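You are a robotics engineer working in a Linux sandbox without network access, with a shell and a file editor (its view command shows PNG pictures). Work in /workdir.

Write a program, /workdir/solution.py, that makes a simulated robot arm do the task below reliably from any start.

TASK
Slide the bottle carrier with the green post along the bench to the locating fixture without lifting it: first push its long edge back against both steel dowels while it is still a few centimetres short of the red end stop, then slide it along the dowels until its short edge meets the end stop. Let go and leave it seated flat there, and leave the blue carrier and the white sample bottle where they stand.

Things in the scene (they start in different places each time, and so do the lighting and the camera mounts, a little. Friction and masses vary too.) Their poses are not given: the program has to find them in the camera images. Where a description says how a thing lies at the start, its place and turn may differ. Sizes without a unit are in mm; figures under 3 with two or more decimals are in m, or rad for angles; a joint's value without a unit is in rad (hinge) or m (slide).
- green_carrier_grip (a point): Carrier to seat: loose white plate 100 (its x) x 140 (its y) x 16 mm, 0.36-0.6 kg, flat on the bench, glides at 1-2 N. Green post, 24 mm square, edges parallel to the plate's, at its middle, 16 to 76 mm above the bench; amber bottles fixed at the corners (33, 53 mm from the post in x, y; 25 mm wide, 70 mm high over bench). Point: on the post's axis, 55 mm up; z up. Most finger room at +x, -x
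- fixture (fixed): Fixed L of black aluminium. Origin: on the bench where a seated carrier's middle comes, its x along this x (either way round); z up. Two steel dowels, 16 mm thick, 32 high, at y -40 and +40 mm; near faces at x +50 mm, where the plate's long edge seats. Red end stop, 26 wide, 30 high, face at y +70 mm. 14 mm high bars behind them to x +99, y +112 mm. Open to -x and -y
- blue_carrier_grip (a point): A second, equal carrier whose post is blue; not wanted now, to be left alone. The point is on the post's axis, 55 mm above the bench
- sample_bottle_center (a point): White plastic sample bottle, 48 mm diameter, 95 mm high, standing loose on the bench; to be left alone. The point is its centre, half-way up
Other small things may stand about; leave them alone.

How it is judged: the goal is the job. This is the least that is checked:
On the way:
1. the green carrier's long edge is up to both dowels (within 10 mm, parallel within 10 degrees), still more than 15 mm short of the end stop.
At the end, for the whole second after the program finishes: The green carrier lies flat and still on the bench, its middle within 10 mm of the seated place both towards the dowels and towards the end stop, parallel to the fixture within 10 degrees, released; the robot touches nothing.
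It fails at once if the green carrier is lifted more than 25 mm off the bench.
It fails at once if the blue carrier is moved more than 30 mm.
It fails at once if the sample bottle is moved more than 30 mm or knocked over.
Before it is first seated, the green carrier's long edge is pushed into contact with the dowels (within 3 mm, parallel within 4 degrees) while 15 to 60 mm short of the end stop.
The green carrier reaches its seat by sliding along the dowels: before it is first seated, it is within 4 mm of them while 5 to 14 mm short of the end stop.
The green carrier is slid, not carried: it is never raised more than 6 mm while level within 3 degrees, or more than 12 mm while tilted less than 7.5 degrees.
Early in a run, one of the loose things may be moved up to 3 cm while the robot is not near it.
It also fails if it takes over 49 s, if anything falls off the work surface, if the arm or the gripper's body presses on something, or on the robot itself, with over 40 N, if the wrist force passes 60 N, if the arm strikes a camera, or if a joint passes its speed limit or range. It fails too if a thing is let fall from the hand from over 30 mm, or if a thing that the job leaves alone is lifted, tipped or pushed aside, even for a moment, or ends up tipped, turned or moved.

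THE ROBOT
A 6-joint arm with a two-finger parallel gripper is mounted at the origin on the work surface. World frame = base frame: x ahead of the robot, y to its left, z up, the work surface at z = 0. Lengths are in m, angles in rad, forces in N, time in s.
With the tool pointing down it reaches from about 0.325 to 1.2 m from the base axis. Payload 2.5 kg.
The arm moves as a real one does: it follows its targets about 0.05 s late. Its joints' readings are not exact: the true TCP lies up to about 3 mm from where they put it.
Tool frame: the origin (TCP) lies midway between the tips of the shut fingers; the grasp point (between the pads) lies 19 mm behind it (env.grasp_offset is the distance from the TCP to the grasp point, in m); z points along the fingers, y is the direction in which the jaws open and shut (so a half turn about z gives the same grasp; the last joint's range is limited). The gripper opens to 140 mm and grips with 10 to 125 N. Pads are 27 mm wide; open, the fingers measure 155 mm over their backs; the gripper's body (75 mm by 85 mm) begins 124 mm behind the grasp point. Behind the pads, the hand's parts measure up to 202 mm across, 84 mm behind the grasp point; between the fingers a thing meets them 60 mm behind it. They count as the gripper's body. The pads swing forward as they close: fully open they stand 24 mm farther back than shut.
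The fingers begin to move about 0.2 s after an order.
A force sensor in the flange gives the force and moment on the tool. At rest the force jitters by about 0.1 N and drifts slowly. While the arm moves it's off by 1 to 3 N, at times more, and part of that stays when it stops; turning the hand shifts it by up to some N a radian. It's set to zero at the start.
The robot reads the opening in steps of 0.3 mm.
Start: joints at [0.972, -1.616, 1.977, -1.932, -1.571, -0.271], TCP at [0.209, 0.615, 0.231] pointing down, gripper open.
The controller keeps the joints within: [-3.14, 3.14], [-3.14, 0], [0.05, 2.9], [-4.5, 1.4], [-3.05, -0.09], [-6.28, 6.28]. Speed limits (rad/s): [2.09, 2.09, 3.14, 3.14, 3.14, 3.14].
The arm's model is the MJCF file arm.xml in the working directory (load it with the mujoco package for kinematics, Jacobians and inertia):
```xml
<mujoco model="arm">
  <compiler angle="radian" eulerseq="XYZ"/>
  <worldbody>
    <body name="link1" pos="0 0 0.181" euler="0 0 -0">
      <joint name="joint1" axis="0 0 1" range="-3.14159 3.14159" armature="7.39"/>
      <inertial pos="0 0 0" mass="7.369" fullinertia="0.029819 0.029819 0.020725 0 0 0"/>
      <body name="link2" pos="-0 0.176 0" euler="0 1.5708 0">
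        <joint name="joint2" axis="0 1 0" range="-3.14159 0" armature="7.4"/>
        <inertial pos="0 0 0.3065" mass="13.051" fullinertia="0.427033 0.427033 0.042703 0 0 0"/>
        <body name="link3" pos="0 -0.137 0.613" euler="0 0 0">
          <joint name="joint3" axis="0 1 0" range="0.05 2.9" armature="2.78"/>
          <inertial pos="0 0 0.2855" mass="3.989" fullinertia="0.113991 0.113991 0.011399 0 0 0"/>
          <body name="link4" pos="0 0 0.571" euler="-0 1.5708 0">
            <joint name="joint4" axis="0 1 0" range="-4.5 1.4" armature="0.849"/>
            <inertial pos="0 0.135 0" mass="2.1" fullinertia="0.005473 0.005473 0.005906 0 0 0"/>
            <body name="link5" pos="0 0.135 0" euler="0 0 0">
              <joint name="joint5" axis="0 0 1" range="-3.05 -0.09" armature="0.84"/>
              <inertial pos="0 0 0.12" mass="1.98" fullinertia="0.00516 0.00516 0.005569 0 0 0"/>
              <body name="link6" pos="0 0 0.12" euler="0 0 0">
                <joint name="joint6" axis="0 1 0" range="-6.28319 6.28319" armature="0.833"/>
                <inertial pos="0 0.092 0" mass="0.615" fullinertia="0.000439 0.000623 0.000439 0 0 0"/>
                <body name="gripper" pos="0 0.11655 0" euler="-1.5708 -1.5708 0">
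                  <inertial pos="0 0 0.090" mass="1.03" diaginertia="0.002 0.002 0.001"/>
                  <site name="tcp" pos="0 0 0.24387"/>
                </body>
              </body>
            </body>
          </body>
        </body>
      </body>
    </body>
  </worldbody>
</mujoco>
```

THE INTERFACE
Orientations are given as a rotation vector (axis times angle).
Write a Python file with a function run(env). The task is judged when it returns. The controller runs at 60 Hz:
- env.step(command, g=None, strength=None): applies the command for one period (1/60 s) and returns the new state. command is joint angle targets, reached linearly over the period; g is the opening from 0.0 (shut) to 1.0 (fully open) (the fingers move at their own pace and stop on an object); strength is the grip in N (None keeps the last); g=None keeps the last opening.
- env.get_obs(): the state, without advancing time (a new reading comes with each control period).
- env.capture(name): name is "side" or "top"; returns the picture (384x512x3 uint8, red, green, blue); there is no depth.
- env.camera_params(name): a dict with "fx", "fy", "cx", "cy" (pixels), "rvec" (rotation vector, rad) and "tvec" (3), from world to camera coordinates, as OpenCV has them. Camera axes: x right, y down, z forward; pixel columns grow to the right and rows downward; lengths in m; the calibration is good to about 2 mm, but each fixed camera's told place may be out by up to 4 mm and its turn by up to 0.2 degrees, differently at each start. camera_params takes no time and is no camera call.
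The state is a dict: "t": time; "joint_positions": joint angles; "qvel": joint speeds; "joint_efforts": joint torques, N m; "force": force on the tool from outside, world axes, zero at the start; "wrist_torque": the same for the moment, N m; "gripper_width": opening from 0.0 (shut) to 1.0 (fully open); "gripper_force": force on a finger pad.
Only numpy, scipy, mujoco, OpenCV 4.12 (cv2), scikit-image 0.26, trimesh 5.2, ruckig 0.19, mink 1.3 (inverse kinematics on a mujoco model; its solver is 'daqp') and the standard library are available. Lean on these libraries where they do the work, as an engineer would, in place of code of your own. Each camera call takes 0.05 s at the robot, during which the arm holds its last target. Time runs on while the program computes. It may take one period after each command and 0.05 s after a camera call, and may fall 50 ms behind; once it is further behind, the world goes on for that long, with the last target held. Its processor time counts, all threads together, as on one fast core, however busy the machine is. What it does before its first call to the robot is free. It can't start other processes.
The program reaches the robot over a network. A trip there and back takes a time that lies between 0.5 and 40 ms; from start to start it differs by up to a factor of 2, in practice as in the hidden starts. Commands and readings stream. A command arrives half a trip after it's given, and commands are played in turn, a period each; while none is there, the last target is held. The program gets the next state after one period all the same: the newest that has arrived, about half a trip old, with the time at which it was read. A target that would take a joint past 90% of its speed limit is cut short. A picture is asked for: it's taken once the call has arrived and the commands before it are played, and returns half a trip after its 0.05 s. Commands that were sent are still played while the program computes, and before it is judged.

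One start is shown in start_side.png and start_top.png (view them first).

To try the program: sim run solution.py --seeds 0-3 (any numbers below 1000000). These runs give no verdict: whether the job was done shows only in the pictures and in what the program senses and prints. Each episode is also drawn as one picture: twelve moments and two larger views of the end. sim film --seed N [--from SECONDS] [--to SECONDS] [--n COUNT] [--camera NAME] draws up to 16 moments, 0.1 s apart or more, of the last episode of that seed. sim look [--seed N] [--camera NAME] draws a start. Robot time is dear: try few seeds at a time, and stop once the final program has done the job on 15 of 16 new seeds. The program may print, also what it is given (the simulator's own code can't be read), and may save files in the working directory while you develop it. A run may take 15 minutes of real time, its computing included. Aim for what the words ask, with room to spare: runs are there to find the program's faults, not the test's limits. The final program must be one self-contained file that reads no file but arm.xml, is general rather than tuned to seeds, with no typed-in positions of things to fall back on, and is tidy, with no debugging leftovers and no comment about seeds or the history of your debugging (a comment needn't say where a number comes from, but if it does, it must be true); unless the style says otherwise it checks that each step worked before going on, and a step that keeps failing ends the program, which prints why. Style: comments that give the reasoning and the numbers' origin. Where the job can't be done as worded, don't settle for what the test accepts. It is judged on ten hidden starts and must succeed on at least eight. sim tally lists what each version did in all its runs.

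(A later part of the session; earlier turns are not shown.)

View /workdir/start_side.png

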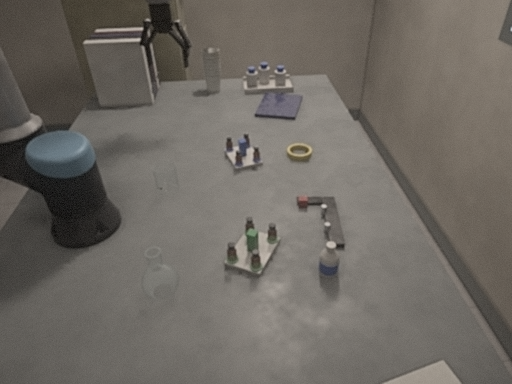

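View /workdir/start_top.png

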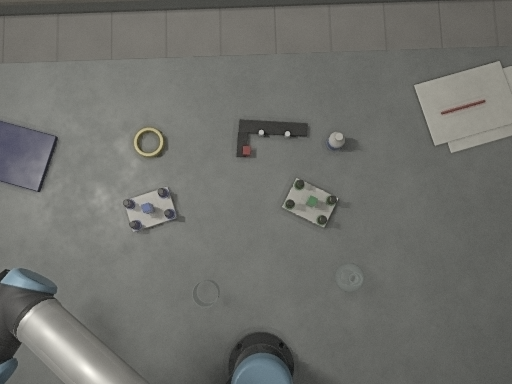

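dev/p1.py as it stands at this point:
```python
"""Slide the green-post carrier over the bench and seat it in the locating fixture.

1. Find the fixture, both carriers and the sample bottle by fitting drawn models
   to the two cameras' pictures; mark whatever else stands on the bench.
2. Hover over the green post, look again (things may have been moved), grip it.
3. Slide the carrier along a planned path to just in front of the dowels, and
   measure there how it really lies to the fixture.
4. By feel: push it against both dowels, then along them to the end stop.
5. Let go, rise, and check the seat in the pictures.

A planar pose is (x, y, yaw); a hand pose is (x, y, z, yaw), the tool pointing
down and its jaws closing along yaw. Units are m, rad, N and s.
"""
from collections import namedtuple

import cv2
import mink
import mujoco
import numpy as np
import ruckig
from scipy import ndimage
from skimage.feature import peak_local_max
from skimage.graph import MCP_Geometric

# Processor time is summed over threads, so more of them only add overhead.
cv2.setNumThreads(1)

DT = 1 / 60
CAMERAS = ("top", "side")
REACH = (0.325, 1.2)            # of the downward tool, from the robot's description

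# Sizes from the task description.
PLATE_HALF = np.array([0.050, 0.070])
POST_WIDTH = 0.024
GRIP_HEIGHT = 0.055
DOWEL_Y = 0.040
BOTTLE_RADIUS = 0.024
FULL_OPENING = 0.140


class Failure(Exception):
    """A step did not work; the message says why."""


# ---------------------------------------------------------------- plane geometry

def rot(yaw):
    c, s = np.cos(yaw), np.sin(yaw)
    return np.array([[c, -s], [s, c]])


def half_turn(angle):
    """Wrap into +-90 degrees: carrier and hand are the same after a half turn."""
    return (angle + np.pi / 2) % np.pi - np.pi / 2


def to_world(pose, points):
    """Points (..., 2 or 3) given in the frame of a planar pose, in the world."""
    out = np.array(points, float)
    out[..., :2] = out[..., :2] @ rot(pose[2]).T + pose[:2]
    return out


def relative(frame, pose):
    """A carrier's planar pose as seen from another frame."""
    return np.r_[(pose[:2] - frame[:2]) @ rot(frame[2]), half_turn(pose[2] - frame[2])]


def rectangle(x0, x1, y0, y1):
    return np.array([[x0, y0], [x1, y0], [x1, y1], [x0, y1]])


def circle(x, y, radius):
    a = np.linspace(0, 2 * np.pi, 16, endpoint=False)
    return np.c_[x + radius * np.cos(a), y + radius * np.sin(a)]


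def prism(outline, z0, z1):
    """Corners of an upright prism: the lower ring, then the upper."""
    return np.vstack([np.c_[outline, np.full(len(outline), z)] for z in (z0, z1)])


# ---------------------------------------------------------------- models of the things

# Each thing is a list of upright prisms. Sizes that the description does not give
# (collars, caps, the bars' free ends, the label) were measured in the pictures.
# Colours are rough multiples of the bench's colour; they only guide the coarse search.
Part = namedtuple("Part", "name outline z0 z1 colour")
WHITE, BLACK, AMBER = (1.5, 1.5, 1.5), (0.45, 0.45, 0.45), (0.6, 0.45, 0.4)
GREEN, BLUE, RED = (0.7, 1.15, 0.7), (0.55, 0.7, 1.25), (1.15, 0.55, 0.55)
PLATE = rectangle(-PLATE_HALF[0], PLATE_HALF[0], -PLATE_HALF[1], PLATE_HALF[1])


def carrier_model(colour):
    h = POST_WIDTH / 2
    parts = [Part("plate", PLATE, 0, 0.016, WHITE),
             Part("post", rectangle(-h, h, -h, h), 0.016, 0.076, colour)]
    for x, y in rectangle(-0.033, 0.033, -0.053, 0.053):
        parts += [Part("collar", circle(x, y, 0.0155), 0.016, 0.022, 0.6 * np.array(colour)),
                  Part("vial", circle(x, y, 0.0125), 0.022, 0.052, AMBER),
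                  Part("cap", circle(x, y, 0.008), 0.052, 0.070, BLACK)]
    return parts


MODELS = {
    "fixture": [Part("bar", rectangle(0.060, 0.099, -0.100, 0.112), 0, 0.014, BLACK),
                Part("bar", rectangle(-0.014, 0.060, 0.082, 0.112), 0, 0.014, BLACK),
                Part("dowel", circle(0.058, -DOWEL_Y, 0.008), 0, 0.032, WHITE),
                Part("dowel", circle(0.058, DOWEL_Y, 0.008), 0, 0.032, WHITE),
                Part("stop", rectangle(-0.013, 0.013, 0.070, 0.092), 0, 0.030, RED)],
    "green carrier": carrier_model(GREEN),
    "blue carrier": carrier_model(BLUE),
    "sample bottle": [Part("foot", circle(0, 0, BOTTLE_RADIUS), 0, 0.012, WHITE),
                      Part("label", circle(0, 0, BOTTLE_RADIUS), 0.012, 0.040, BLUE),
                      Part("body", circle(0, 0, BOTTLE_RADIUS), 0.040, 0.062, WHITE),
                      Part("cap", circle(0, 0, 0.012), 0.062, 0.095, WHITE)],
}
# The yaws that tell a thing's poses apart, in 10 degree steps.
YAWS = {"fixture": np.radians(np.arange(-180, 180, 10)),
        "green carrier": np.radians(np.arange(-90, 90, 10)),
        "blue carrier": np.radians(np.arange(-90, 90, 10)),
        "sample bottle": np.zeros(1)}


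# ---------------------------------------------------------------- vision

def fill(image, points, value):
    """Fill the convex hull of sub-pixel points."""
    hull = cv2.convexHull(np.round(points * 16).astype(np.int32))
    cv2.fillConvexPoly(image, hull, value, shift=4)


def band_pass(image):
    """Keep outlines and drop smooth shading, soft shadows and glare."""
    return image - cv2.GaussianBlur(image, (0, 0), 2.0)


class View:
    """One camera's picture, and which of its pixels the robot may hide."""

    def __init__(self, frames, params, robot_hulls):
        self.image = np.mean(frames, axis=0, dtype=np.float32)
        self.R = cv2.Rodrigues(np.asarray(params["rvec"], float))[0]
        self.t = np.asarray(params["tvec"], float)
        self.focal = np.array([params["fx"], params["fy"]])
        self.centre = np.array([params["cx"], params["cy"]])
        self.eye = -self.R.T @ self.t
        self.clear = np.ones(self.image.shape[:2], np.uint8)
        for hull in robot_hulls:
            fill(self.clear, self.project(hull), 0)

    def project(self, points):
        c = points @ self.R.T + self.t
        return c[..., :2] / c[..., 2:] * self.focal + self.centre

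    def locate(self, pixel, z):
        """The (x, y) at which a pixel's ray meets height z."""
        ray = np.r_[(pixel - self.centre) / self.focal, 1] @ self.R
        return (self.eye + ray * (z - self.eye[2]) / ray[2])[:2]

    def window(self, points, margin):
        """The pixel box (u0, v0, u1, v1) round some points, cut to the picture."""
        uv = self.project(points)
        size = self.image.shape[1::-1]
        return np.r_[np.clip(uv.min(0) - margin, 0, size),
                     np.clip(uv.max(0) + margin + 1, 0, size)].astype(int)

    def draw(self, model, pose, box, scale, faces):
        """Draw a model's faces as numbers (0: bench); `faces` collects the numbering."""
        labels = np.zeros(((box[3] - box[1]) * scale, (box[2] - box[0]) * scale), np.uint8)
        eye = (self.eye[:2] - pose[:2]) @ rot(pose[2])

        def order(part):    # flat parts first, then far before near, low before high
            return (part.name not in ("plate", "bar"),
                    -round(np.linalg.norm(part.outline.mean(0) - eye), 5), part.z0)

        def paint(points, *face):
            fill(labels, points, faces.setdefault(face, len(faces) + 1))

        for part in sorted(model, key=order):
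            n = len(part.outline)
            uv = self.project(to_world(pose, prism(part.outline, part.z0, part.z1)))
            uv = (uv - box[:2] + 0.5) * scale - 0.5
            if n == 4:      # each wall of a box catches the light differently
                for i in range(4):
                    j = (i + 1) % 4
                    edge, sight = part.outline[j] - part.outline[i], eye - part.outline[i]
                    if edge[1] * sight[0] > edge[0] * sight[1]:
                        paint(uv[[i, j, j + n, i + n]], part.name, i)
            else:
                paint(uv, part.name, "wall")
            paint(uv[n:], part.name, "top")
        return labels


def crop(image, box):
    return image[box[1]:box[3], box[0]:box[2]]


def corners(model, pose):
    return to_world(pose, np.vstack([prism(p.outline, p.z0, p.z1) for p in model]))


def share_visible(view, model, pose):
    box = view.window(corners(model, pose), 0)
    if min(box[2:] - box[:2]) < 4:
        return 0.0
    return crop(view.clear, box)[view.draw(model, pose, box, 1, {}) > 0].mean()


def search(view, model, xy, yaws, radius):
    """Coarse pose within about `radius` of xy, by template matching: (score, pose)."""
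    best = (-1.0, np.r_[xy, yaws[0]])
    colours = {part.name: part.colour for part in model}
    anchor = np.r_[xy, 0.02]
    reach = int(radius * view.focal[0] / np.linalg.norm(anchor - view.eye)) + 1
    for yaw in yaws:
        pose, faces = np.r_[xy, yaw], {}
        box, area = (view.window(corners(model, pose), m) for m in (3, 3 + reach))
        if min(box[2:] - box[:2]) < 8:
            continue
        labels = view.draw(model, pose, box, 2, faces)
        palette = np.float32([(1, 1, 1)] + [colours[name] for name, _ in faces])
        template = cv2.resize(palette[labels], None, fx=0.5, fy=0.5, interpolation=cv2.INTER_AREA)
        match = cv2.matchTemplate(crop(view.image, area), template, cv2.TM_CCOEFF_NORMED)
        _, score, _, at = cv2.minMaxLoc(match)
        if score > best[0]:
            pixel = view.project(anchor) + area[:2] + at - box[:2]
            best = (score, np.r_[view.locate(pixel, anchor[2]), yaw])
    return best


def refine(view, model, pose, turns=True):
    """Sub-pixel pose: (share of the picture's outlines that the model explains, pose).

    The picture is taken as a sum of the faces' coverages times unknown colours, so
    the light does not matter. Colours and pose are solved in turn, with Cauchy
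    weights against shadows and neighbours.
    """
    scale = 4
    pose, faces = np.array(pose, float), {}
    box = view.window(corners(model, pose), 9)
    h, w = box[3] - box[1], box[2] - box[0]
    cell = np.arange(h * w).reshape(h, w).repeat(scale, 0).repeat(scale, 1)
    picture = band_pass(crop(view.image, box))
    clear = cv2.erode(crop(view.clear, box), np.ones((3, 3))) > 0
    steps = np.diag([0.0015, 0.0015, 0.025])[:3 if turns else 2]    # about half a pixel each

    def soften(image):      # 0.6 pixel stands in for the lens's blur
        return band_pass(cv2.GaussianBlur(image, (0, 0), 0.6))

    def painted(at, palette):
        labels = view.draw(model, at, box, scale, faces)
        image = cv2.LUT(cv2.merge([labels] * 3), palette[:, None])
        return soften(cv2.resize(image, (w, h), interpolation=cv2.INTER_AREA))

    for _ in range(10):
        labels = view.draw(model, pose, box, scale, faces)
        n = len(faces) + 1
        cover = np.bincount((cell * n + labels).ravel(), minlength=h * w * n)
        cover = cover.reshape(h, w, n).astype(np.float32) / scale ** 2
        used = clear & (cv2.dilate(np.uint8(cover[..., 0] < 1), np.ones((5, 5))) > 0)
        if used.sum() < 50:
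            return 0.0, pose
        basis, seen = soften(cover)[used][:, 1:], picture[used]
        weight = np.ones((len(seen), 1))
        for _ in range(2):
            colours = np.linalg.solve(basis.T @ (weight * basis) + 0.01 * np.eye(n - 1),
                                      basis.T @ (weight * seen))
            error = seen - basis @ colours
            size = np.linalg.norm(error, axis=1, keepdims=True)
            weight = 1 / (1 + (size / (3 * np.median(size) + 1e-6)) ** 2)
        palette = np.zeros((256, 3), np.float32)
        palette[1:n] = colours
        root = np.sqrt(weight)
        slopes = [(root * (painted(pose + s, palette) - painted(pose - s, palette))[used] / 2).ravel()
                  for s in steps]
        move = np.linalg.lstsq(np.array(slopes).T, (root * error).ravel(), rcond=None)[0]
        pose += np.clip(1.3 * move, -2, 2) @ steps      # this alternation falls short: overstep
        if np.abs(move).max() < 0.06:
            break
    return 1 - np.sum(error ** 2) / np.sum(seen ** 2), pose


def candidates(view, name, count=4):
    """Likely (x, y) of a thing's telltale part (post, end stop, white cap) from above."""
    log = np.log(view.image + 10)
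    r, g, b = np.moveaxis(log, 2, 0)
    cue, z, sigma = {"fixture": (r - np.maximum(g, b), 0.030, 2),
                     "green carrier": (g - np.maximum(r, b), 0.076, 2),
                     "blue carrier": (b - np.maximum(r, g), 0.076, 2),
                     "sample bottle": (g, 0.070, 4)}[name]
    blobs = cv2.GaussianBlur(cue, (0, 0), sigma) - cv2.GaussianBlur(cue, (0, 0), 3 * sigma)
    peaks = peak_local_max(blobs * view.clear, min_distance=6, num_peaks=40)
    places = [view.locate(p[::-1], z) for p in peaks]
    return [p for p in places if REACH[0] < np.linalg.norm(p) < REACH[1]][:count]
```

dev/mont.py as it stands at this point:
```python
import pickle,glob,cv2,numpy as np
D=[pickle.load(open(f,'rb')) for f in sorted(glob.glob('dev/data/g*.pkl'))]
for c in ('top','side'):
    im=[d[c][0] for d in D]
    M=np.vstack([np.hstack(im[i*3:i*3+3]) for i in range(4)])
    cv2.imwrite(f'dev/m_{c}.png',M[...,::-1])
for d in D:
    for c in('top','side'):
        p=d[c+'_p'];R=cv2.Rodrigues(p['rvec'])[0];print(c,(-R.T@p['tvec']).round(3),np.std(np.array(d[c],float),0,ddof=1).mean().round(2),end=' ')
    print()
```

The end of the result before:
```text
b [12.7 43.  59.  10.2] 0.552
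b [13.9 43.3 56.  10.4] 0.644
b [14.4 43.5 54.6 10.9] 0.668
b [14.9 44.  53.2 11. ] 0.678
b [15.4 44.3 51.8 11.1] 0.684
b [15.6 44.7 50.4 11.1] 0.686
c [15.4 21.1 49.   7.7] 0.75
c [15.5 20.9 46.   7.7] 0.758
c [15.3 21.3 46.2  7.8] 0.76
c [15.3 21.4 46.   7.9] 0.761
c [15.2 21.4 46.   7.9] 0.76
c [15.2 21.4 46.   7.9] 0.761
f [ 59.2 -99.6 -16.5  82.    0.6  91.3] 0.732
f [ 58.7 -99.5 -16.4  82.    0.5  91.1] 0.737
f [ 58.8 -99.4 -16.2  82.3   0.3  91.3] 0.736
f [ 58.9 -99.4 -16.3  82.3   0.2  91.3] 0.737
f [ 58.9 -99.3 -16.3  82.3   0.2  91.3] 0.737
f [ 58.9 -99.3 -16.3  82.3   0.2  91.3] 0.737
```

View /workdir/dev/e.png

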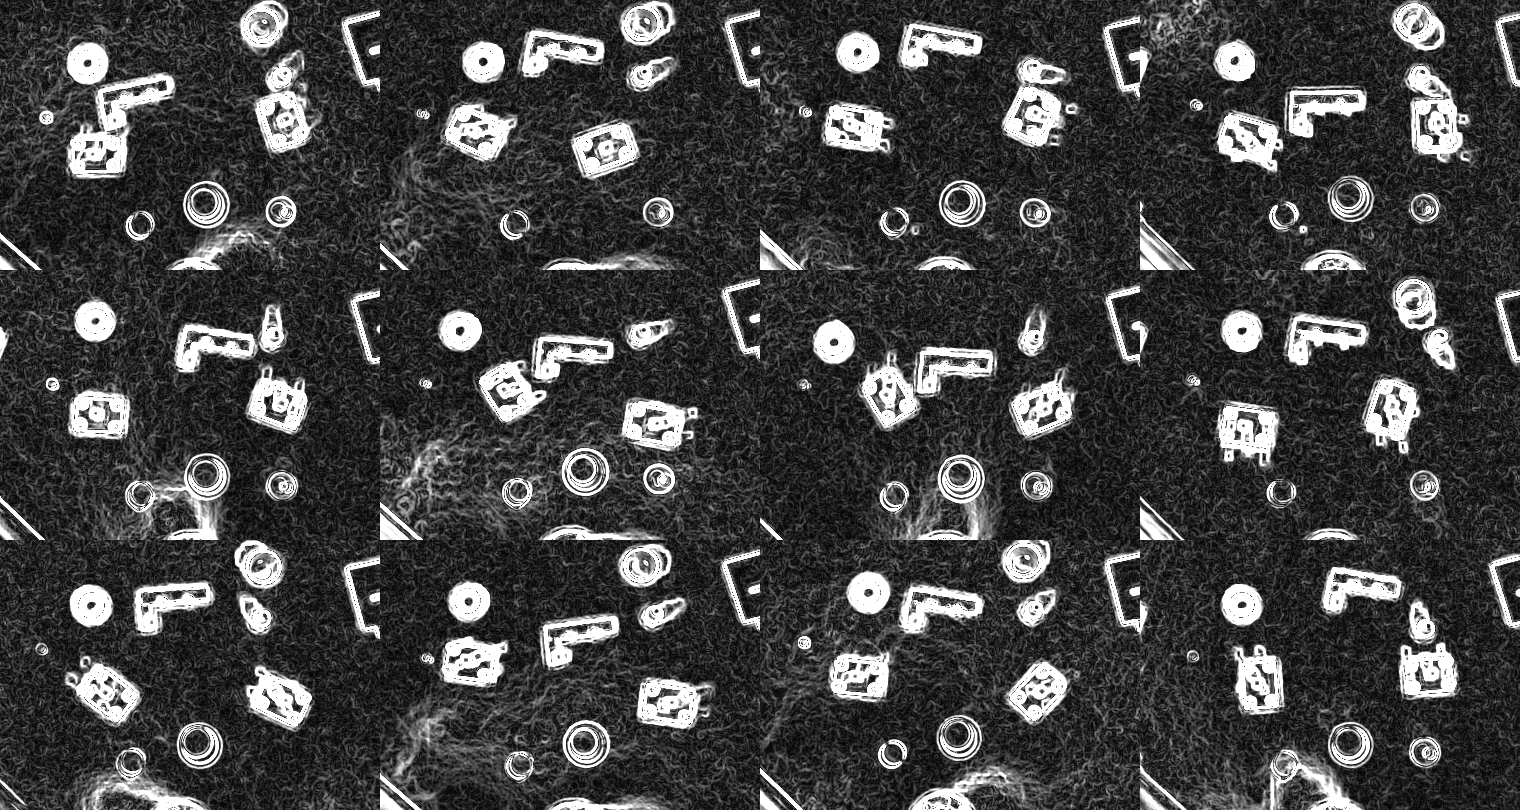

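```bash
cd /workdir; python3 - <<'E'
s=open('dev/p1.py').read()
s=s.replace("circle(x, y, 0.0155), 0.016, 0.022","circle(x, y, 0.015), 0.016, 0.0215").replace("0.0125), 0.022, 0.052","0.0125), 0.0215, 0.046").replace("0.008), 0.052, 0.070","0.008), 0.046, 0.070")
s=s.replace("rectangle(0.060, 0.099, -0.100, 0.112)","rectangle(0.059, 0.099, -0.0995, 0.112)").replace("rectangle(-0.014, 0.060, 0.082","rectangle(-0.016, 0.059, 0.082").replace("0.070, 0.092)","0.070, 0.0915)")
s=s.replace('''0, 0.012, WHITE),''','''0, 0.015, WHITE),''').replace("0.012, 0.040, BLUE","0.015, 0.045, BLUE")
s=s.replace('''0.040, 0.062, WHITE),
                      Part("cap", circle(0, 0, 0.012), 0.062, 0.095, WHITE)],''','''0.045, 0.058, WHITE),
                      Part("shoulder", circle(0, 0, 0.019), 0.058, 0.069, WHITE),
                      Part("cap", circle(0, 0, 0.011), 0.069, 0.095, WHITE)],''')
s=s.replace("def candidates(view, name, count=4):","def candidates(view, name):").replace("cue, z, sigma = {","cue, z, sigma, count = {").replace("0.030, 2),","0.030, 2, 2),").replace("0.076, 2),","0.076, 2, 3),").replace("0.070, 4)}","0.070, 4, 10)}")
s=s.replace('''    cue, z, sigma, count = {"fixture": (r - np.maximum(g, b), 0.030, 2, 2),
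                     "green carrier": (g - np.maximum(r, b), 0.076, 2, 3),
                     "blue carrier": (b - np.maximum(r, g), 0.076, 2, 3),
                     "sample bottle": (g, 0.070, 4, 10)}[name]
''','''    # Cue, the part's height, its size in pixels, and how many to try (much else is white).
    cue, z, sigma, count = {"fixture": (r - np.maximum(g, b), 0.030, 2, 2),
                            "green carrier": (g - np.maximum(r, b), 0.076, 2, 2),
                            "blue carrier": (b - np.maximum(r, g), 0.076, 2, 3),
                            "sample bottle": (g, 0.070, 4, 12)}[name]
''')
open('dev/p1.py','w').write(s)
E
cat > dev/p2.py <<'E'


MIN_FIT = 0.35      # right fits explained 0.5 to 0.85 of the outlines, wrong ones under 0.25


def has_turn(name):
    return len(YAWS[name]) > 1


def detect(views, name):
    """Find a thing anywhere within reach: its pose according to each camera."""
    top, side, model = views["top"], views["side"], MODELS[name]
    guesses = []
    for xy in candidates(top, name):
        if name == "fixture":       # the candidate is the end stop, off the origin
            stop = model[-1].outline.mean(0)
            guesses.append(max((search(top, model, xy - rot(yaw) @ stop, [yaw], 0.012)
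                                for yaw in YAWS[name]), key=lambda g: g[0]))
        else:
            guesses.append(search(top, model, xy, YAWS[name], 0.015))
    for _, guess in sorted(guesses, key=lambda g: -g[0])[:4]:
        fit_top, above = refine(top, model, guess, has_turn(name))
        # The cameras' told poses may each be out by 4 mm + 0.2 degrees: 20 mm between them.
        _, guess = search(side, model, above[:2], [above[2]], 0.020)
        fit_side, beside = refine(side, model, guess, has_turn(name))
        if min(fit_top, fit_side) > MIN_FIT and np.linalg.norm((above - beside)[:2]) < 0.025:
            return {"top": above, "side": beside}
    raise Failure(f"cannot find the {name}")


def find_clutter(view, poses):
    """Bench points (x, y) covered by things that have no model, clear glass included.

    Such a thing has sharp outlines and is brighter than the bench, or far darker.
    Shadows are only a little darker, and glare has no sharp outline.
    """
    log = cv2.GaussianBlur(np.log(view.image + 10), (0, 0), 0.7)
    bench = np.log(cv2.medianBlur(view.image.astype(np.uint8), 31) + 10.0)
    contrast = (log - bench).max(axis=2)
    slope = np.hypot(*(cv2.Sobel(log.mean(axis=2), cv2.CV_32F, *d) / 8 for d in ((1, 0), (0, 1))))
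    sharp = cv2.dilate(slope, np.ones((3, 3))) > 0.022
    known = 1 - view.clear
    for name, pose in poses.items():
        for part in MODELS[name]:
            fill(known, view.project(corners([part], pose)), 1)
    marks = sharp & ((contrast > 0.04) | (contrast < -0.6)) & (cv2.dilate(known, np.ones((9, 9))) == 0)
    groups, _ = ndimage.label(cv2.dilate(np.uint8(marks), np.ones((3, 3))))
    marks &= np.bincount(groups[marks], minlength=groups.max() + 1)[groups] >= 12    # no specks
    return np.array([view.locate(p[::-1], 0.0) for p in np.argwhere(marks)]).reshape(-1, 2)


class Scene:
    """Where things stand. Each camera's own estimates are kept apart: its mounting
    error cancels in differences between them, and is halved in the mean over cameras."""

    def __init__(self, views):
        self.seen = {name: detect(views, name) for name in MODELS}
        self.clutter = find_clutter(views["top"], {n: s["top"] for n, s in self.seen.items()})

    def pose(self, name):
        return np.mean([self.seen[name][c] for c in CAMERAS], axis=0)

    def measure(self, views, name, expected, radius, yaw_steps=(0,)):
        """Fit a thing near its expected pose in each camera that has it in view."""
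        model, found = MODELS[name], {}
        for camera, view in views.items():
            guess = expected[camera]
            if share_visible(view, model, guess) < 0.55:
                continue
            fit, pose = refine(view, model, guess, has_turn(name))
            if fit < 0.55:      # not clearly where it was expected: try the surroundings
                _, start = search(view, model, guess[:2], guess[2] + np.radians(yaw_steps), radius)
                fit, pose = max((fit, pose), refine(view, model, start, has_turn(name)),
                                key=lambda f: f[0])
            if fit > MIN_FIT:
                found[camera] = pose
        return found

    def update(self, views, name):
        """Follow a loose thing that may have been moved (by up to 3 cm); False if unseen."""
        old = self.seen[name]
        found = self.measure(views, name, old, 0.040, (-20, -10, 0, 10, 20) if has_turn(name) else (0,))
        if found:
            shift = np.mean([found[c] - old[c] for c in found], axis=0)
            self.seen[name] = {c: old[c] + shift for c in CAMERAS}
        return bool(found)

    def green_in_fixture(self, views, expected):
        """The green carrier's pose in the fixture's frame, or None if it is not seen."""
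        fixture = self.seen["fixture"]
        guess = {c: np.r_[to_world(f, expected[:2]), f[2] + expected[2]] for c, f in fixture.items()}
        found = self.measure(views, "green carrier", guess, 0.020)
        return np.mean([relative(fixture[c], p) for c, p in found.items()], axis=0) if found else None


# ---------------------------------------------------------------- path planning

CELL, YAW_CELL = 0.010, np.radians(10)
MIN_CLEARANCE = 0.004
# Seen from above, the half-shut hand overhangs the plate. It passes over the modelled
# things (at most 95 mm high), but the clutter's height is unknown.
HAND = rectangle(-0.085, 0.085, -0.040, 0.040)


def rim(outline, spacing=0.010):
    """Points along a polygon's edges."""
    return np.vstack([np.linspace(a, b, int(np.ceil(np.linalg.norm(b - a) / spacing)), endpoint=False)
                      for a, b in zip(outline, np.roll(outline, -1, axis=0))])


class DistanceMap:
    """Distance on the bench to the nearest of some polygons or points."""
    STEP = 0.002

    def __init__(self, low, high, polygons=(), points=np.zeros((0, 2))):
        self.low = low
        free = np.ones(np.ceil((high - low) / self.STEP).astype(int), np.uint8)
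        for polygon in polygons:
            fill(free, (polygon - low)[:, ::-1] / self.STEP, 0)
        inside = np.all((points > low) & (points < high - self.STEP), axis=1)
        free[tuple(np.round((points[inside] - low) / self.STEP).astype(int).T)] = 0
        self.distance = np.minimum(cv2.distanceTransform(free, cv2.DIST_L2, 5) * self.STEP, 1.0)

    def clearance(self, xy, yaw, body):
        """Least distance from the points `body`, placed at each xy (..., 2) with one yaw."""
        cells = (xy[..., None, :] + body @ rot(yaw).T - self.low) / self.STEP
        cells = np.clip((cells + 0.5).astype(int), 0, np.array(self.distance.shape) - 1)
        return self.distance[cells[..., 0], cells[..., 1]].min(axis=-1)


def plan_slide(scene, start, goal):
    """Smooth planar poses from start to goal (either way round) that keep well clear."""
    low = np.minimum(start[:2], goal[:2]) - 0.20       # room to go round the fixture or a carrier
    high = np.maximum(start[:2], goal[:2]) + 0.20
    things = DistanceMap(low - 0.1, high + 0.1, polygons=[
        to_world(scene.pose(name), part.outline)
        for name in MODELS if name != "green carrier" for part in MODELS[name] if part.z0 == 0])
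    clutter = DistanceMap(low - 0.1, high + 0.1, points=scene.clutter)
    plate = rim(PLATE)
    plate_and_hand = np.vstack([rim(PLATE, 0.02), rim(HAND, 0.02)])

    # The yaw axis spans the nearest goal in either sense of turn, with some to spare.
    goal_yaws = start[2] + (goal[2] - start[2]) % np.pi - np.array([0, np.pi])
    origin = np.r_[low, goal_yaws[1] - 3 * YAW_CELL]
    size = np.array([CELL, CELL, YAW_CELL])
    xy = np.stack(np.meshgrid(*(np.arange(a, b, CELL) for a, b in zip(low, high)), indexing="ij"), -1)
    layers = []
    for k in range(18):
        yaw = origin[2] + k * YAW_CELL
        near, other = things.clearance(xy, yaw, plate), clutter.clearance(xy, yaw, plate_and_hand)
        # The cost climbs steeply within 3 cm, several times the cameras' error. Clutter
        # is dear but not forbidden, as a mark may be a mere reflection.
        cost = 1 + (0.030 / np.maximum(near, 0.001)) ** 3 + (0.030 / np.maximum(other, 0.008)) ** 3
        layers.append(np.where((near > 0) & (np.linalg.norm(xy, axis=-1) > REACH[0]), cost, np.inf))
    costs = np.stack([layers[k % 18] for k in range(25)], axis=-1)      # repeats every half turn

    def index(pose):
        return tuple(np.round((pose - origin) / size).astype(int))

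    goals = [np.r_[goal[:2], yaw] for yaw in goal_yaws]
    graph = MCP_Geometric(costs)
    totals, _ = graph.find_costs([index(start)], [index(g) for g in goals], find_all_ends=False)
    goal = min(goals, key=lambda g: totals[index(g)])
    if not np.isfinite(totals[index(goal)]):
        raise Failure("there is no free way to the fixture")
    nodes = origin + size * np.array(graph.traceback(index(goal)))
    nodes = np.vstack([start, nodes[1:-1], goal])

    # Round off the grid's corners (mirroring through the ends keeps them in place).
    dense = np.array([np.interp(np.linspace(0, len(nodes) - 1, 200), np.arange(len(nodes)), c)
                      for c in nodes.T]).T
    padded = np.pad(dense, ((199, 199), (0, 0)), "reflect", reflect_type="odd")
    path = ndimage.gaussian_filter1d(padded, min(2.0 * 200 / len(nodes), 40), axis=0)[199:-199]
    gaps = np.array([things.clearance(p[:2], p[2], plate) for p in path])
    if gaps.min() < min(MIN_CLEARANCE, gaps[0]):
        raise Failure(f"the way to the fixture is too narrow ({gaps.min() * 1e3:.0f} mm)")
    return path


# ---------------------------------------------------------------- the robot

class Robot:
    """Moves the downward-pointing hand and reads its senses."""
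    FORCE_LIMIT = 30.0      # half the wrist's limit: no step here should come near it

    def __init__(self, env):
        self.env = env
        model = mujoco.MjModel.from_xml_path("arm.xml")
        self.solver, self.actual = mink.Configuration(model), mink.Configuration(model)
        self.task = mink.FrameTask("tcp", "site", position_cost=1.0, orientation_cost=1.0)
        self.limits = [mink.ConfigurationLimit(model)]
        self.obs = env.get_obs()
        self.solver.update(self.obs["joint_positions"])
        self.target = self.hand()
        self.zero = np.zeros(6)
        self.wrench = np.zeros(6)       # filtered force and moment, less the zero

    def hand(self):
        """The hand pose according to the joint readings."""
        self.actual.update(self.obs["joint_positions"])
        site = self.actual.data.site("tcp")
        return np.r_[site.xpos, np.arctan2(site.xmat[4], site.xmat[1])]

    def opening(self):
        return self.obs["gripper_width"] * FULL_OPENING

    def raw_wrench(self):
        return np.r_[self.obs["force"], self.obs["wrist_torque"]]

    def step(self, target, guarded=True, **grip):
        """Command a hand pose for one period."""
        self.target = np.array(target, float)
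        c, s = np.cos(target[3]), np.sin(target[3])
        turn = mink.SO3.from_matrix(np.array([[-s, c, 0], [c, s, 0], [0, 0, -1]]))
        self.task.set_target(mink.SE3.from_rotation_and_translation(turn, self.target[:3]))
        for _ in range(2):
            speed = mink.solve_ik(self.solver, [self.task], DT, "daqp", 1e-8, limits=self.limits)
            self.solver.integrate_inplace(speed, DT)
        self.obs = self.env.step(self.solver.q, **grip)
        self.wrench += 0.4 * (self.raw_wrench() - self.zero - self.wrench)
        if guarded and np.linalg.norm(self.wrench[:3]) > self.FORCE_LIMIT:
            raise Failure(f"unexpected force {self.wrench[:3].round(1)} N")

    def wait(self, seconds, **grip):
        for _ in range(round(seconds / DT)):
            self.step(self.target, **grip)

    def tare(self):
        """Zero the force sensor; the hand must be at rest and touch nothing."""
        readings = []
        for _ in range(10):
            self.step(self.target)
            readings.append(self.raw_wrench())
        self.zero, self.wrench = np.mean(readings, axis=0), np.zeros(6)

    @staticmethod
    def progress(length, speed, acceleration):
        """Shares of a way done at each period, with limited speed, acceleration and jerk."""
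        request, profile = ruckig.InputParameter(1), ruckig.Trajectory(1)
        length = max(length, 1e-6)
        request.target_position = [length]
        request.max_velocity, request.max_acceleration = [speed], [acceleration]
        request.max_jerk = [6 * acceleration]
        ruckig.Ruckig(1).calculate(request, profile)
        times = np.minimum(np.arange(DT, profile.duration + DT, DT), profile.duration)
        return [profile.at_time(t)[0][0] / length for t in times]

    def move_vertically(self, z, speed=0.25, max_force=np.inf):
        """Go to height z; stops and returns False if the fingers meet something."""
        start = self.target
        for share in self.progress(abs(z - start[2]), speed, 0.8):
            self.step(start + share * np.array([0, 0, z - start[2], 0]))
            if np.linalg.norm(self.wrench[:3]) > max_force:
                return False
        return True

    def swing(self, xy, yaw):
        """Go level to xy in an arc about the base, which keeps the hand within reach."""
        def polar(p):
            return np.array([np.hypot(*p[:2]), np.arctan2(p[1], p[0]), p[2], p[3]])

        start = polar(self.target)
        change = polar(np.r_[xy, start[2], yaw]) - start
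        # At most 0.45 m/s, and 1.8 rad/s (60 % of its limit) in the last joint.
        length = max(np.hypot(change[0], change[1] * (start[0] + change[0] / 2)),
                     0.25 * abs(change[3] - change[1]))
        for share in self.progress(length, 0.45, 0.9):
            radius, bearing, z, turn = start + share * change
            self.step([radius * np.cos(bearing), radius * np.sin(bearing), z, turn])

    def hulls(self):
        """Point sets whose convex hulls cover the arm and the hand, a little generously."""
        hand = self.hand()
        data = self.actual.data
        ball = np.vstack([prism(circle(0, 0, 0.75), -0.75, 0.75), prism(circle(0, 0, 1), -0.3, 0.3)])
        upper = data.body("link2")
        elbow = upper.xpos + 0.613 * upper.xmat.reshape(3, 3)[:, 2]     # link length from arm.xml
        chain = [np.zeros(3), data.body("link1").xpos, upper.xpos, elbow]
        chain += [data.body(name).xpos for name in ("link3", "link4", "link5", "link6", "gripper")]
        radii = [0.10, 0.09, 0.08, 0.08, 0.06, 0.07, 0.07, 0.06]
        hulls = [np.vstack([a + r * ball, b + r * ball]) for a, b, r in zip(chain, chain[1:], radii)]
        half = self.opening() / 2
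        for x, y, z0, z1 in ((half + 0.015, 0.016, 0.0, 0.07), (half / 2 + 0.07, 0.025, 0.07, 0.15),
                             (0.05, 0.05, 0.14, 0.25)):       # pads, linkage, body
            hulls.append(to_world(hand[[0, 1, 3]], prism(rectangle(-x, x, -y, y), hand[2] + z0, hand[2] + z1)))
        return hulls

    def look(self, frames=2):
        """Both cameras' views, each the mean of a few pictures to lessen the noise."""
        hulls = self.hulls()
        return {c: View([self.env.capture(c) for _ in range(frames)], self.env.camera_params(c), hulls)
                for c in CAMERAS}
E
cat > dev/t3.py <<'E'
import sys,time,pickle,glob
exec(open('dev/p1.py').read()+open('dev/p2.py').read())
np.set_printoptions(precision=1,suppress=True,linewidth=200)
D=[pickle.load(open(f,'rb')) for f in sorted(glob.glob('dev/data/g*.pkl'))]
class Env:
    def __init__(s,d): s.d=d;s.i=0
    def get_obs(s): return s.d['obs']
    def capture(s,c): s.i+=1; return s.d[c][s.i%4]
    def camera_params(s,c): return s.d[c+'_p']
o=[]
for d in D:
    r=Robot(Env(d));V=r.look(3);t=time.time();sc=Scene(V);t1=time.time()
    f=sc.pose('fixture');goal=np.r_[to_world(f,[-.025,-.023]),f[2]]
    path=plan_slide(sc,sc.pose('green carrier'),goal)
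    print('%.2f %.2f'%(t1-t,time.time()-t1),[ (s['side']-s['top'])*[1e3,1e3,57.3] for s in sc.seen.values()],[round(refine(V[c],MODELS['sample bottle'],sc.seen['sample bottle'][c],False)[0],2) for c in CAMERAS])
    v=V['top'];im=v.image.astype('u1').copy();im[v.clear==0]//=2
    for p in v.project(np.c_[sc.clutter,sc.clutter[:,0]*0]).round().astype(int): im[p[1],p[0]]=(255,0,0)
    for p in list(path[::20])+[path[-1]]: cv2.polylines(im,[v.project(np.c_[to_world(p,PLATE),np.zeros(4)]).round().astype('i4')],True,(255,255,0))
    o.append(im)
cv2.imwrite('dev/e.png',np.vstack([np.hstack(o[i*3:i*3+3]) for i in range(4)])[...,::-1])
E
OMP_NUM_THREADS=1 python3 dev/t3.py
```

View /workdir/dev/e.png

```text
0.61 0.15 [array([  2.9, -12.1,  -0.2]), array([  4.5, -13.7,  -0.1]), array([  5.3, -15.8,  -0.3]), array([  3.1, -12.3,   0. ])] [np.float64(0.72), np.float64(0.67)]
0.61 0.15 [array([-5. , -1.6,  0.1]), array([-4.1, -3.6,  0. ]), array([-4.5, -3.7, -0.3]), array([-4.1, -3.7,  0. ])] [np.float64(0.75), np.float64(0.69)]
0.60 0.18 [array([-3.9,  3. , -0. ]), array([-2.6,  1.1,  0.3]), array([-3.7, -0.8,  0. ]), array([-2.7,  2.2,  0. ])] [np.float64(0.71), np.float64(0.76)]
Traceback (most recent call last):
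  File "/workdir/dev/t3.py", line 12, in <module>
    r=Robot(Env(d));V=r.look(3);t=time.time();sc=Scene(V);t1=time.time()
                                                 ~~~~~^^^
  File "<string>", line 355, in __init__
  File "<string>", line 326, in detect
Failure: cannot find the sample bottle
```

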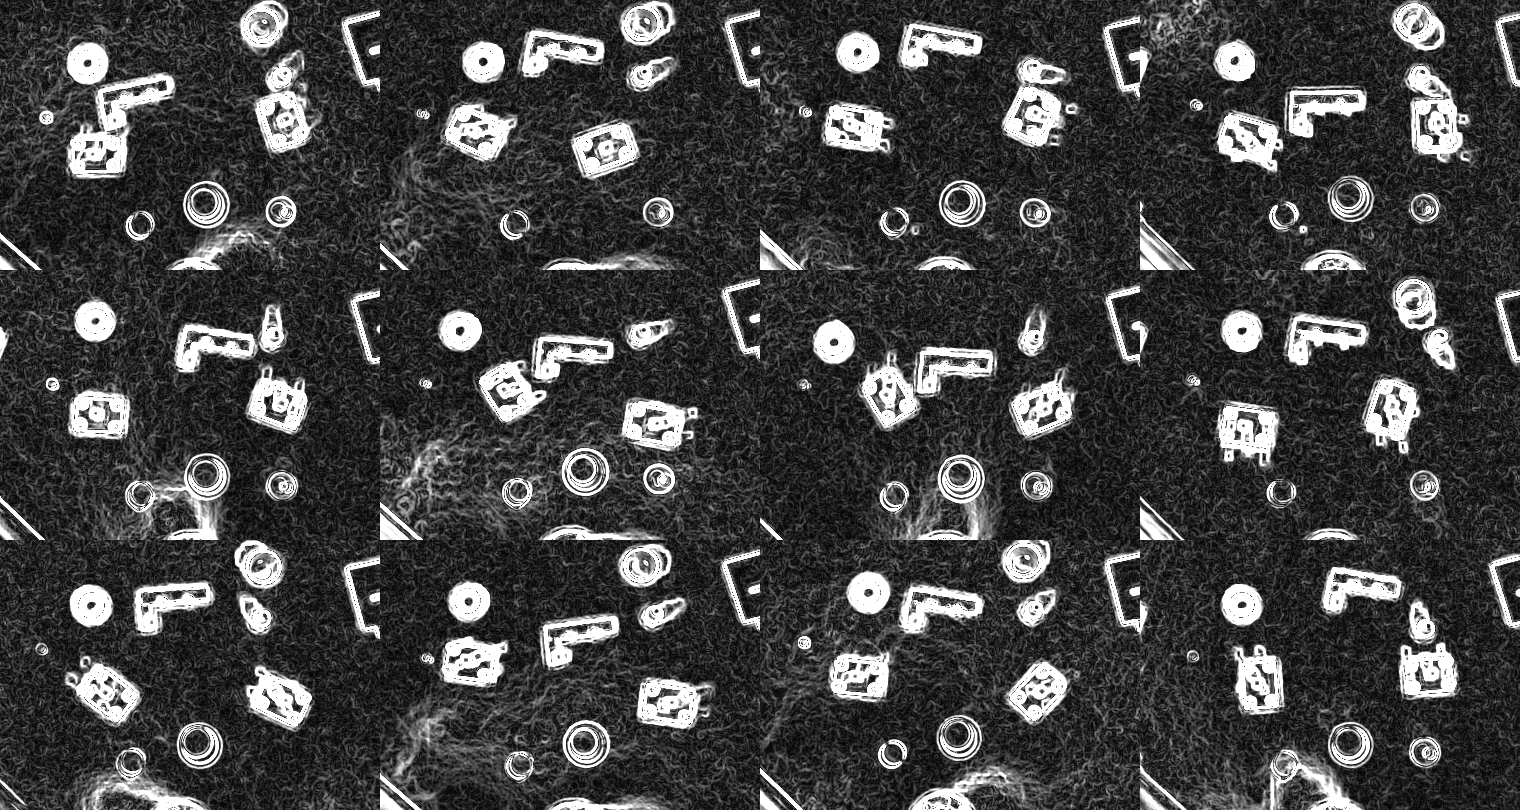

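```bash
cd /workdir; cat > dev/t4.py <<'E'
import sys,time,pickle,glob
exec(open('dev/p1.py').read()+open('dev/p2.py').read())
np.set_printoptions(precision=3,suppress=True,linewidth=200)
D=[pickle.load(open(f,'rb')) for f in sorted(glob.glob('dev/data/g*.pkl'))]
m=MODELS['sample bottle']
for i in (3,7,8):
    d=D[i];V={c:View(d[c],d[c+'_p'],[]) for c in CAMERAS}
    for xy in candidates(V['top'],'sample bottle'):
        s,p=search(V['top'],m,xy,[0],.015);f,q=refine(V['top'],m,p,False);s2,p2=search(V['side'],m,q[:2],[0],.02);f2,q2=refine(V['side'],m,p2,False)
        print(i,xy,'%.2f'%s,p,'%.2f'%f,q,'%.2f %.2f'%(s2,f2),q2)
o=[cv2.resize(np.mean(d['top'],0).astype('u1')[110:180,300:380],None,fx=5,fy=5,interpolation=cv2.INTER_CUBIC) for d in D]
cv2.imwrite('dev/z.png',np.vstack([np.hstack(o[i*4:i*4+4]) for i in range(3)])[...,::-1])
E
OMP_NUM_THREADS=1 python3 dev/t4.py
```

View /workdir/dev/z.png

```text
3 [0.162 0.625] 0.51 [0.162 0.625 0.   ] 0.03 [0.167 0.632 0.   ] 0.28 0.12 [0.179 0.633 0.   ]
3 [0.266 0.688] 0.53 [0.266 0.694 0.   ] 0.26 [0.266 0.697 0.   ] 0.15 0.24 [0.256 0.651 0.   ]
3 [ 0.791 -0.249] 0.53 [ 0.788 -0.239  0.   ] 0.22 [ 0.787 -0.24   0.   ] 0.43 0.29 [ 0.797 -0.263  0.   ]
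3 [0.063 0.514] 0.39 [0.065 0.523 0.   ] 0.19 [0.067 0.521 0.   ] 0.12 0.23 [0.04  0.577 0.   ]
3 [ 0.65  -0.246] 0.62 [ 0.647 -0.252  0.   ] 0.60 [ 0.645 -0.254  0.   ] 0.10 0.01 [ 0.634 -0.23   0.   ]
3 [0.053 0.66 ] 0.28 [0.051 0.663 0.   ] 0.17 [0.056 0.663 0.   ] 0.08 0.25 [0.086 0.624 0.   ]
3 [0.47  0.248] 0.45 [0.473 0.251 0.   ] 0.12 [0.471 0.253 0.   ] 0.07 0.10 [0.461 0.281 0.   ]
3 [0.435 0.223] 0.44 [0.435 0.226 0.   ] 0.11 [0.435 0.225 0.   ] 0.26 0.33 [0.424 0.18  0.   ]
3 [0.51  0.071] 0.49 [0.507 0.071 0.   ] 0.12 [0.512 0.074 0.   ] 0.39 0.21 [0.53  0.108 0.   ]
3 [0.419 0.287] 0.44 [0.419 0.29  0.   ] 0.16 [0.421 0.291 0.   ] 0.14 0.20 [0.407 0.246 0.   ]
3 [ 0.453 -0.297] 0.40 [ 0.453 -0.3    0.   ] 0.13 [ 0.446 -0.297  0.   ] 0.30 0.07 [ 0.469 -0.323  0.   ]
3 [0.454 0.309] 0.38 [0.457 0.312 0.   ] 0.17 [0.456 0.314 0.   ] 0.26 0.21 [0.462 0.354 0.   ]
7 [0.183 0.625] 0.47 [0.18  0.622 0.   ] 0.10 [0.184 0.628 0.   ] 0.20 0.06 [0.177 0.626 0.   ]
7 [ 0.782 -0.233] 0.56 [ 0.788 -0.23   0.   ] 0.25 [ 0.789 -0.228  0.   ] 0.34 0.20 [ 0.787 -0.252  0.   ]
7 [0.275 0.683] 0.42 [0.28  0.698 0.   ] 0.25 [0.277 0.704 0.   ] 0.16 0.07 [0.296 0.662 0.   ]
7 [0.397 0.223] 0.53 [0.397 0.223 0.   ] 0.12 [0.398 0.222 0.   ] 0.28 0.25 [0.4   0.185 0.   ]
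7 [0.14  0.662] 0.14 [0.134 0.664 0.   ] 0.12 [0.135 0.664 0.   ] 0.16 0.06 [0.155 0.646 0.   ]
7 [0.008 0.426] 0.36 [0.013 0.433 0.   ] 0.13 [0.008 0.435 0.   ] -0.03 0.04 [0.028 0.442 0.   ]
7 [ 0.688 -0.302] 0.57 [ 0.685 -0.308  0.   ] 0.67 [ 0.682 -0.309  0.   ] 0.35 0.63 [ 0.68  -0.306  0.   ]
7 [0.431 0.246] 0.43 [0.431 0.242 0.   ] 0.08 [0.43  0.239 0.   ] 0.08 0.17 [0.413 0.28  0.   ]
7 [0.06  0.665] 0.29 [0.06  0.668 0.   ] 0.27 [0.065 0.669 0.   ] 0.15 0.32 [0.048 0.634 0.   ]
7 [0.375 0.278] 0.39 [0.378 0.284 0.   ] 0.22 [0.374 0.28  0.   ] 0.08 0.09 [0.397 0.326 0.   ]
7 [ 0.468 -0.133] 0.50 [ 0.468 -0.136  0.   ] 0.12 [ 0.468 -0.136  0.   ] 0.15 0.11 [ 0.45  -0.174  0.   ]
7 [ 0.428 -0.151] 0.43 [ 0.428 -0.151  0.   ] 0.14 [ 0.425 -0.149  0.   ] 0.27 0.17 [ 0.439 -0.173  0.   ]
8 [0.14  0.641] 0.39 [0.137 0.641 0.   ] 0.15 [0.14  0.644 0.   ] -0.01 0.05 [0.147 0.695 0.   ]
8 [0.243 0.64 ] 0.30 [0.243 0.655 0.   ] 0.08 [0.25  0.654 0.   ] -0.00 0.05 [0.277 0.608 0.   ]
8 [ 0.82 -0.21] 0.51 [ 0.813 -0.207  0.   ] 0.17 [ 0.813 -0.207  0.   ] 0.35 0.12 [ 0.811 -0.222  0.   ]
8 [ 0.648 -0.232] 0.66 [ 0.651 -0.229  0.   ] 0.64 [ 0.652 -0.227  0.   ] 0.74 0.67 [ 0.652 -0.231  0.   ]
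8 [ 0.381 -0.263] 0.49 [ 0.381 -0.266  0.   ] 0.12 [ 0.386 -0.263  0.   ] 0.19 0.11 [ 0.382 -0.298  0.   ]
8 [0.388 0.193] 0.49 [0.388 0.196 0.   ] 0.06 [0.387 0.195 0.   ] 0.19 0.09 [0.388 0.157 0.   ]
8 [0.445 0.221] 0.55 [0.445 0.221 0.   ] 0.25 [0.448 0.224 0.   ] 0.24 0.14 [0.458 0.194 0.   ]
8 [ 0.389 -0.325] 0.40 [ 0.389 -0.334  0.   ] 0.14 [ 0.389 -0.331  0.   ] 0.37 0.11 [ 0.373 -0.306  0.   ]
8 [ 0.438 -0.295] 0.37 [ 0.444 -0.295  0.   ] 0.06 [ 0.44  -0.289  0.   ] 0.21 0.16 [ 0.431 -0.269  0.   ]
8 [ 0.422 -0.242] 0.43 [ 0.425 -0.248  0.   ] 0.19 [ 0.427 -0.246  0.   ] 0.26 0.09 [ 0.432 -0.224  0.   ]
8 [0.398 0.257] 0.47 [0.395 0.26  0.   ] 0.20 [0.399 0.259 0.   ] 0.22 0.04 [0.385 0.285 0.   ]
8 [0.658 0.073] 0.34 [0.642 0.06  0.   ] 0.04 [0.644 0.06  0.   ] 0.17 0.32 [0.634 0.095 0.   ]
```

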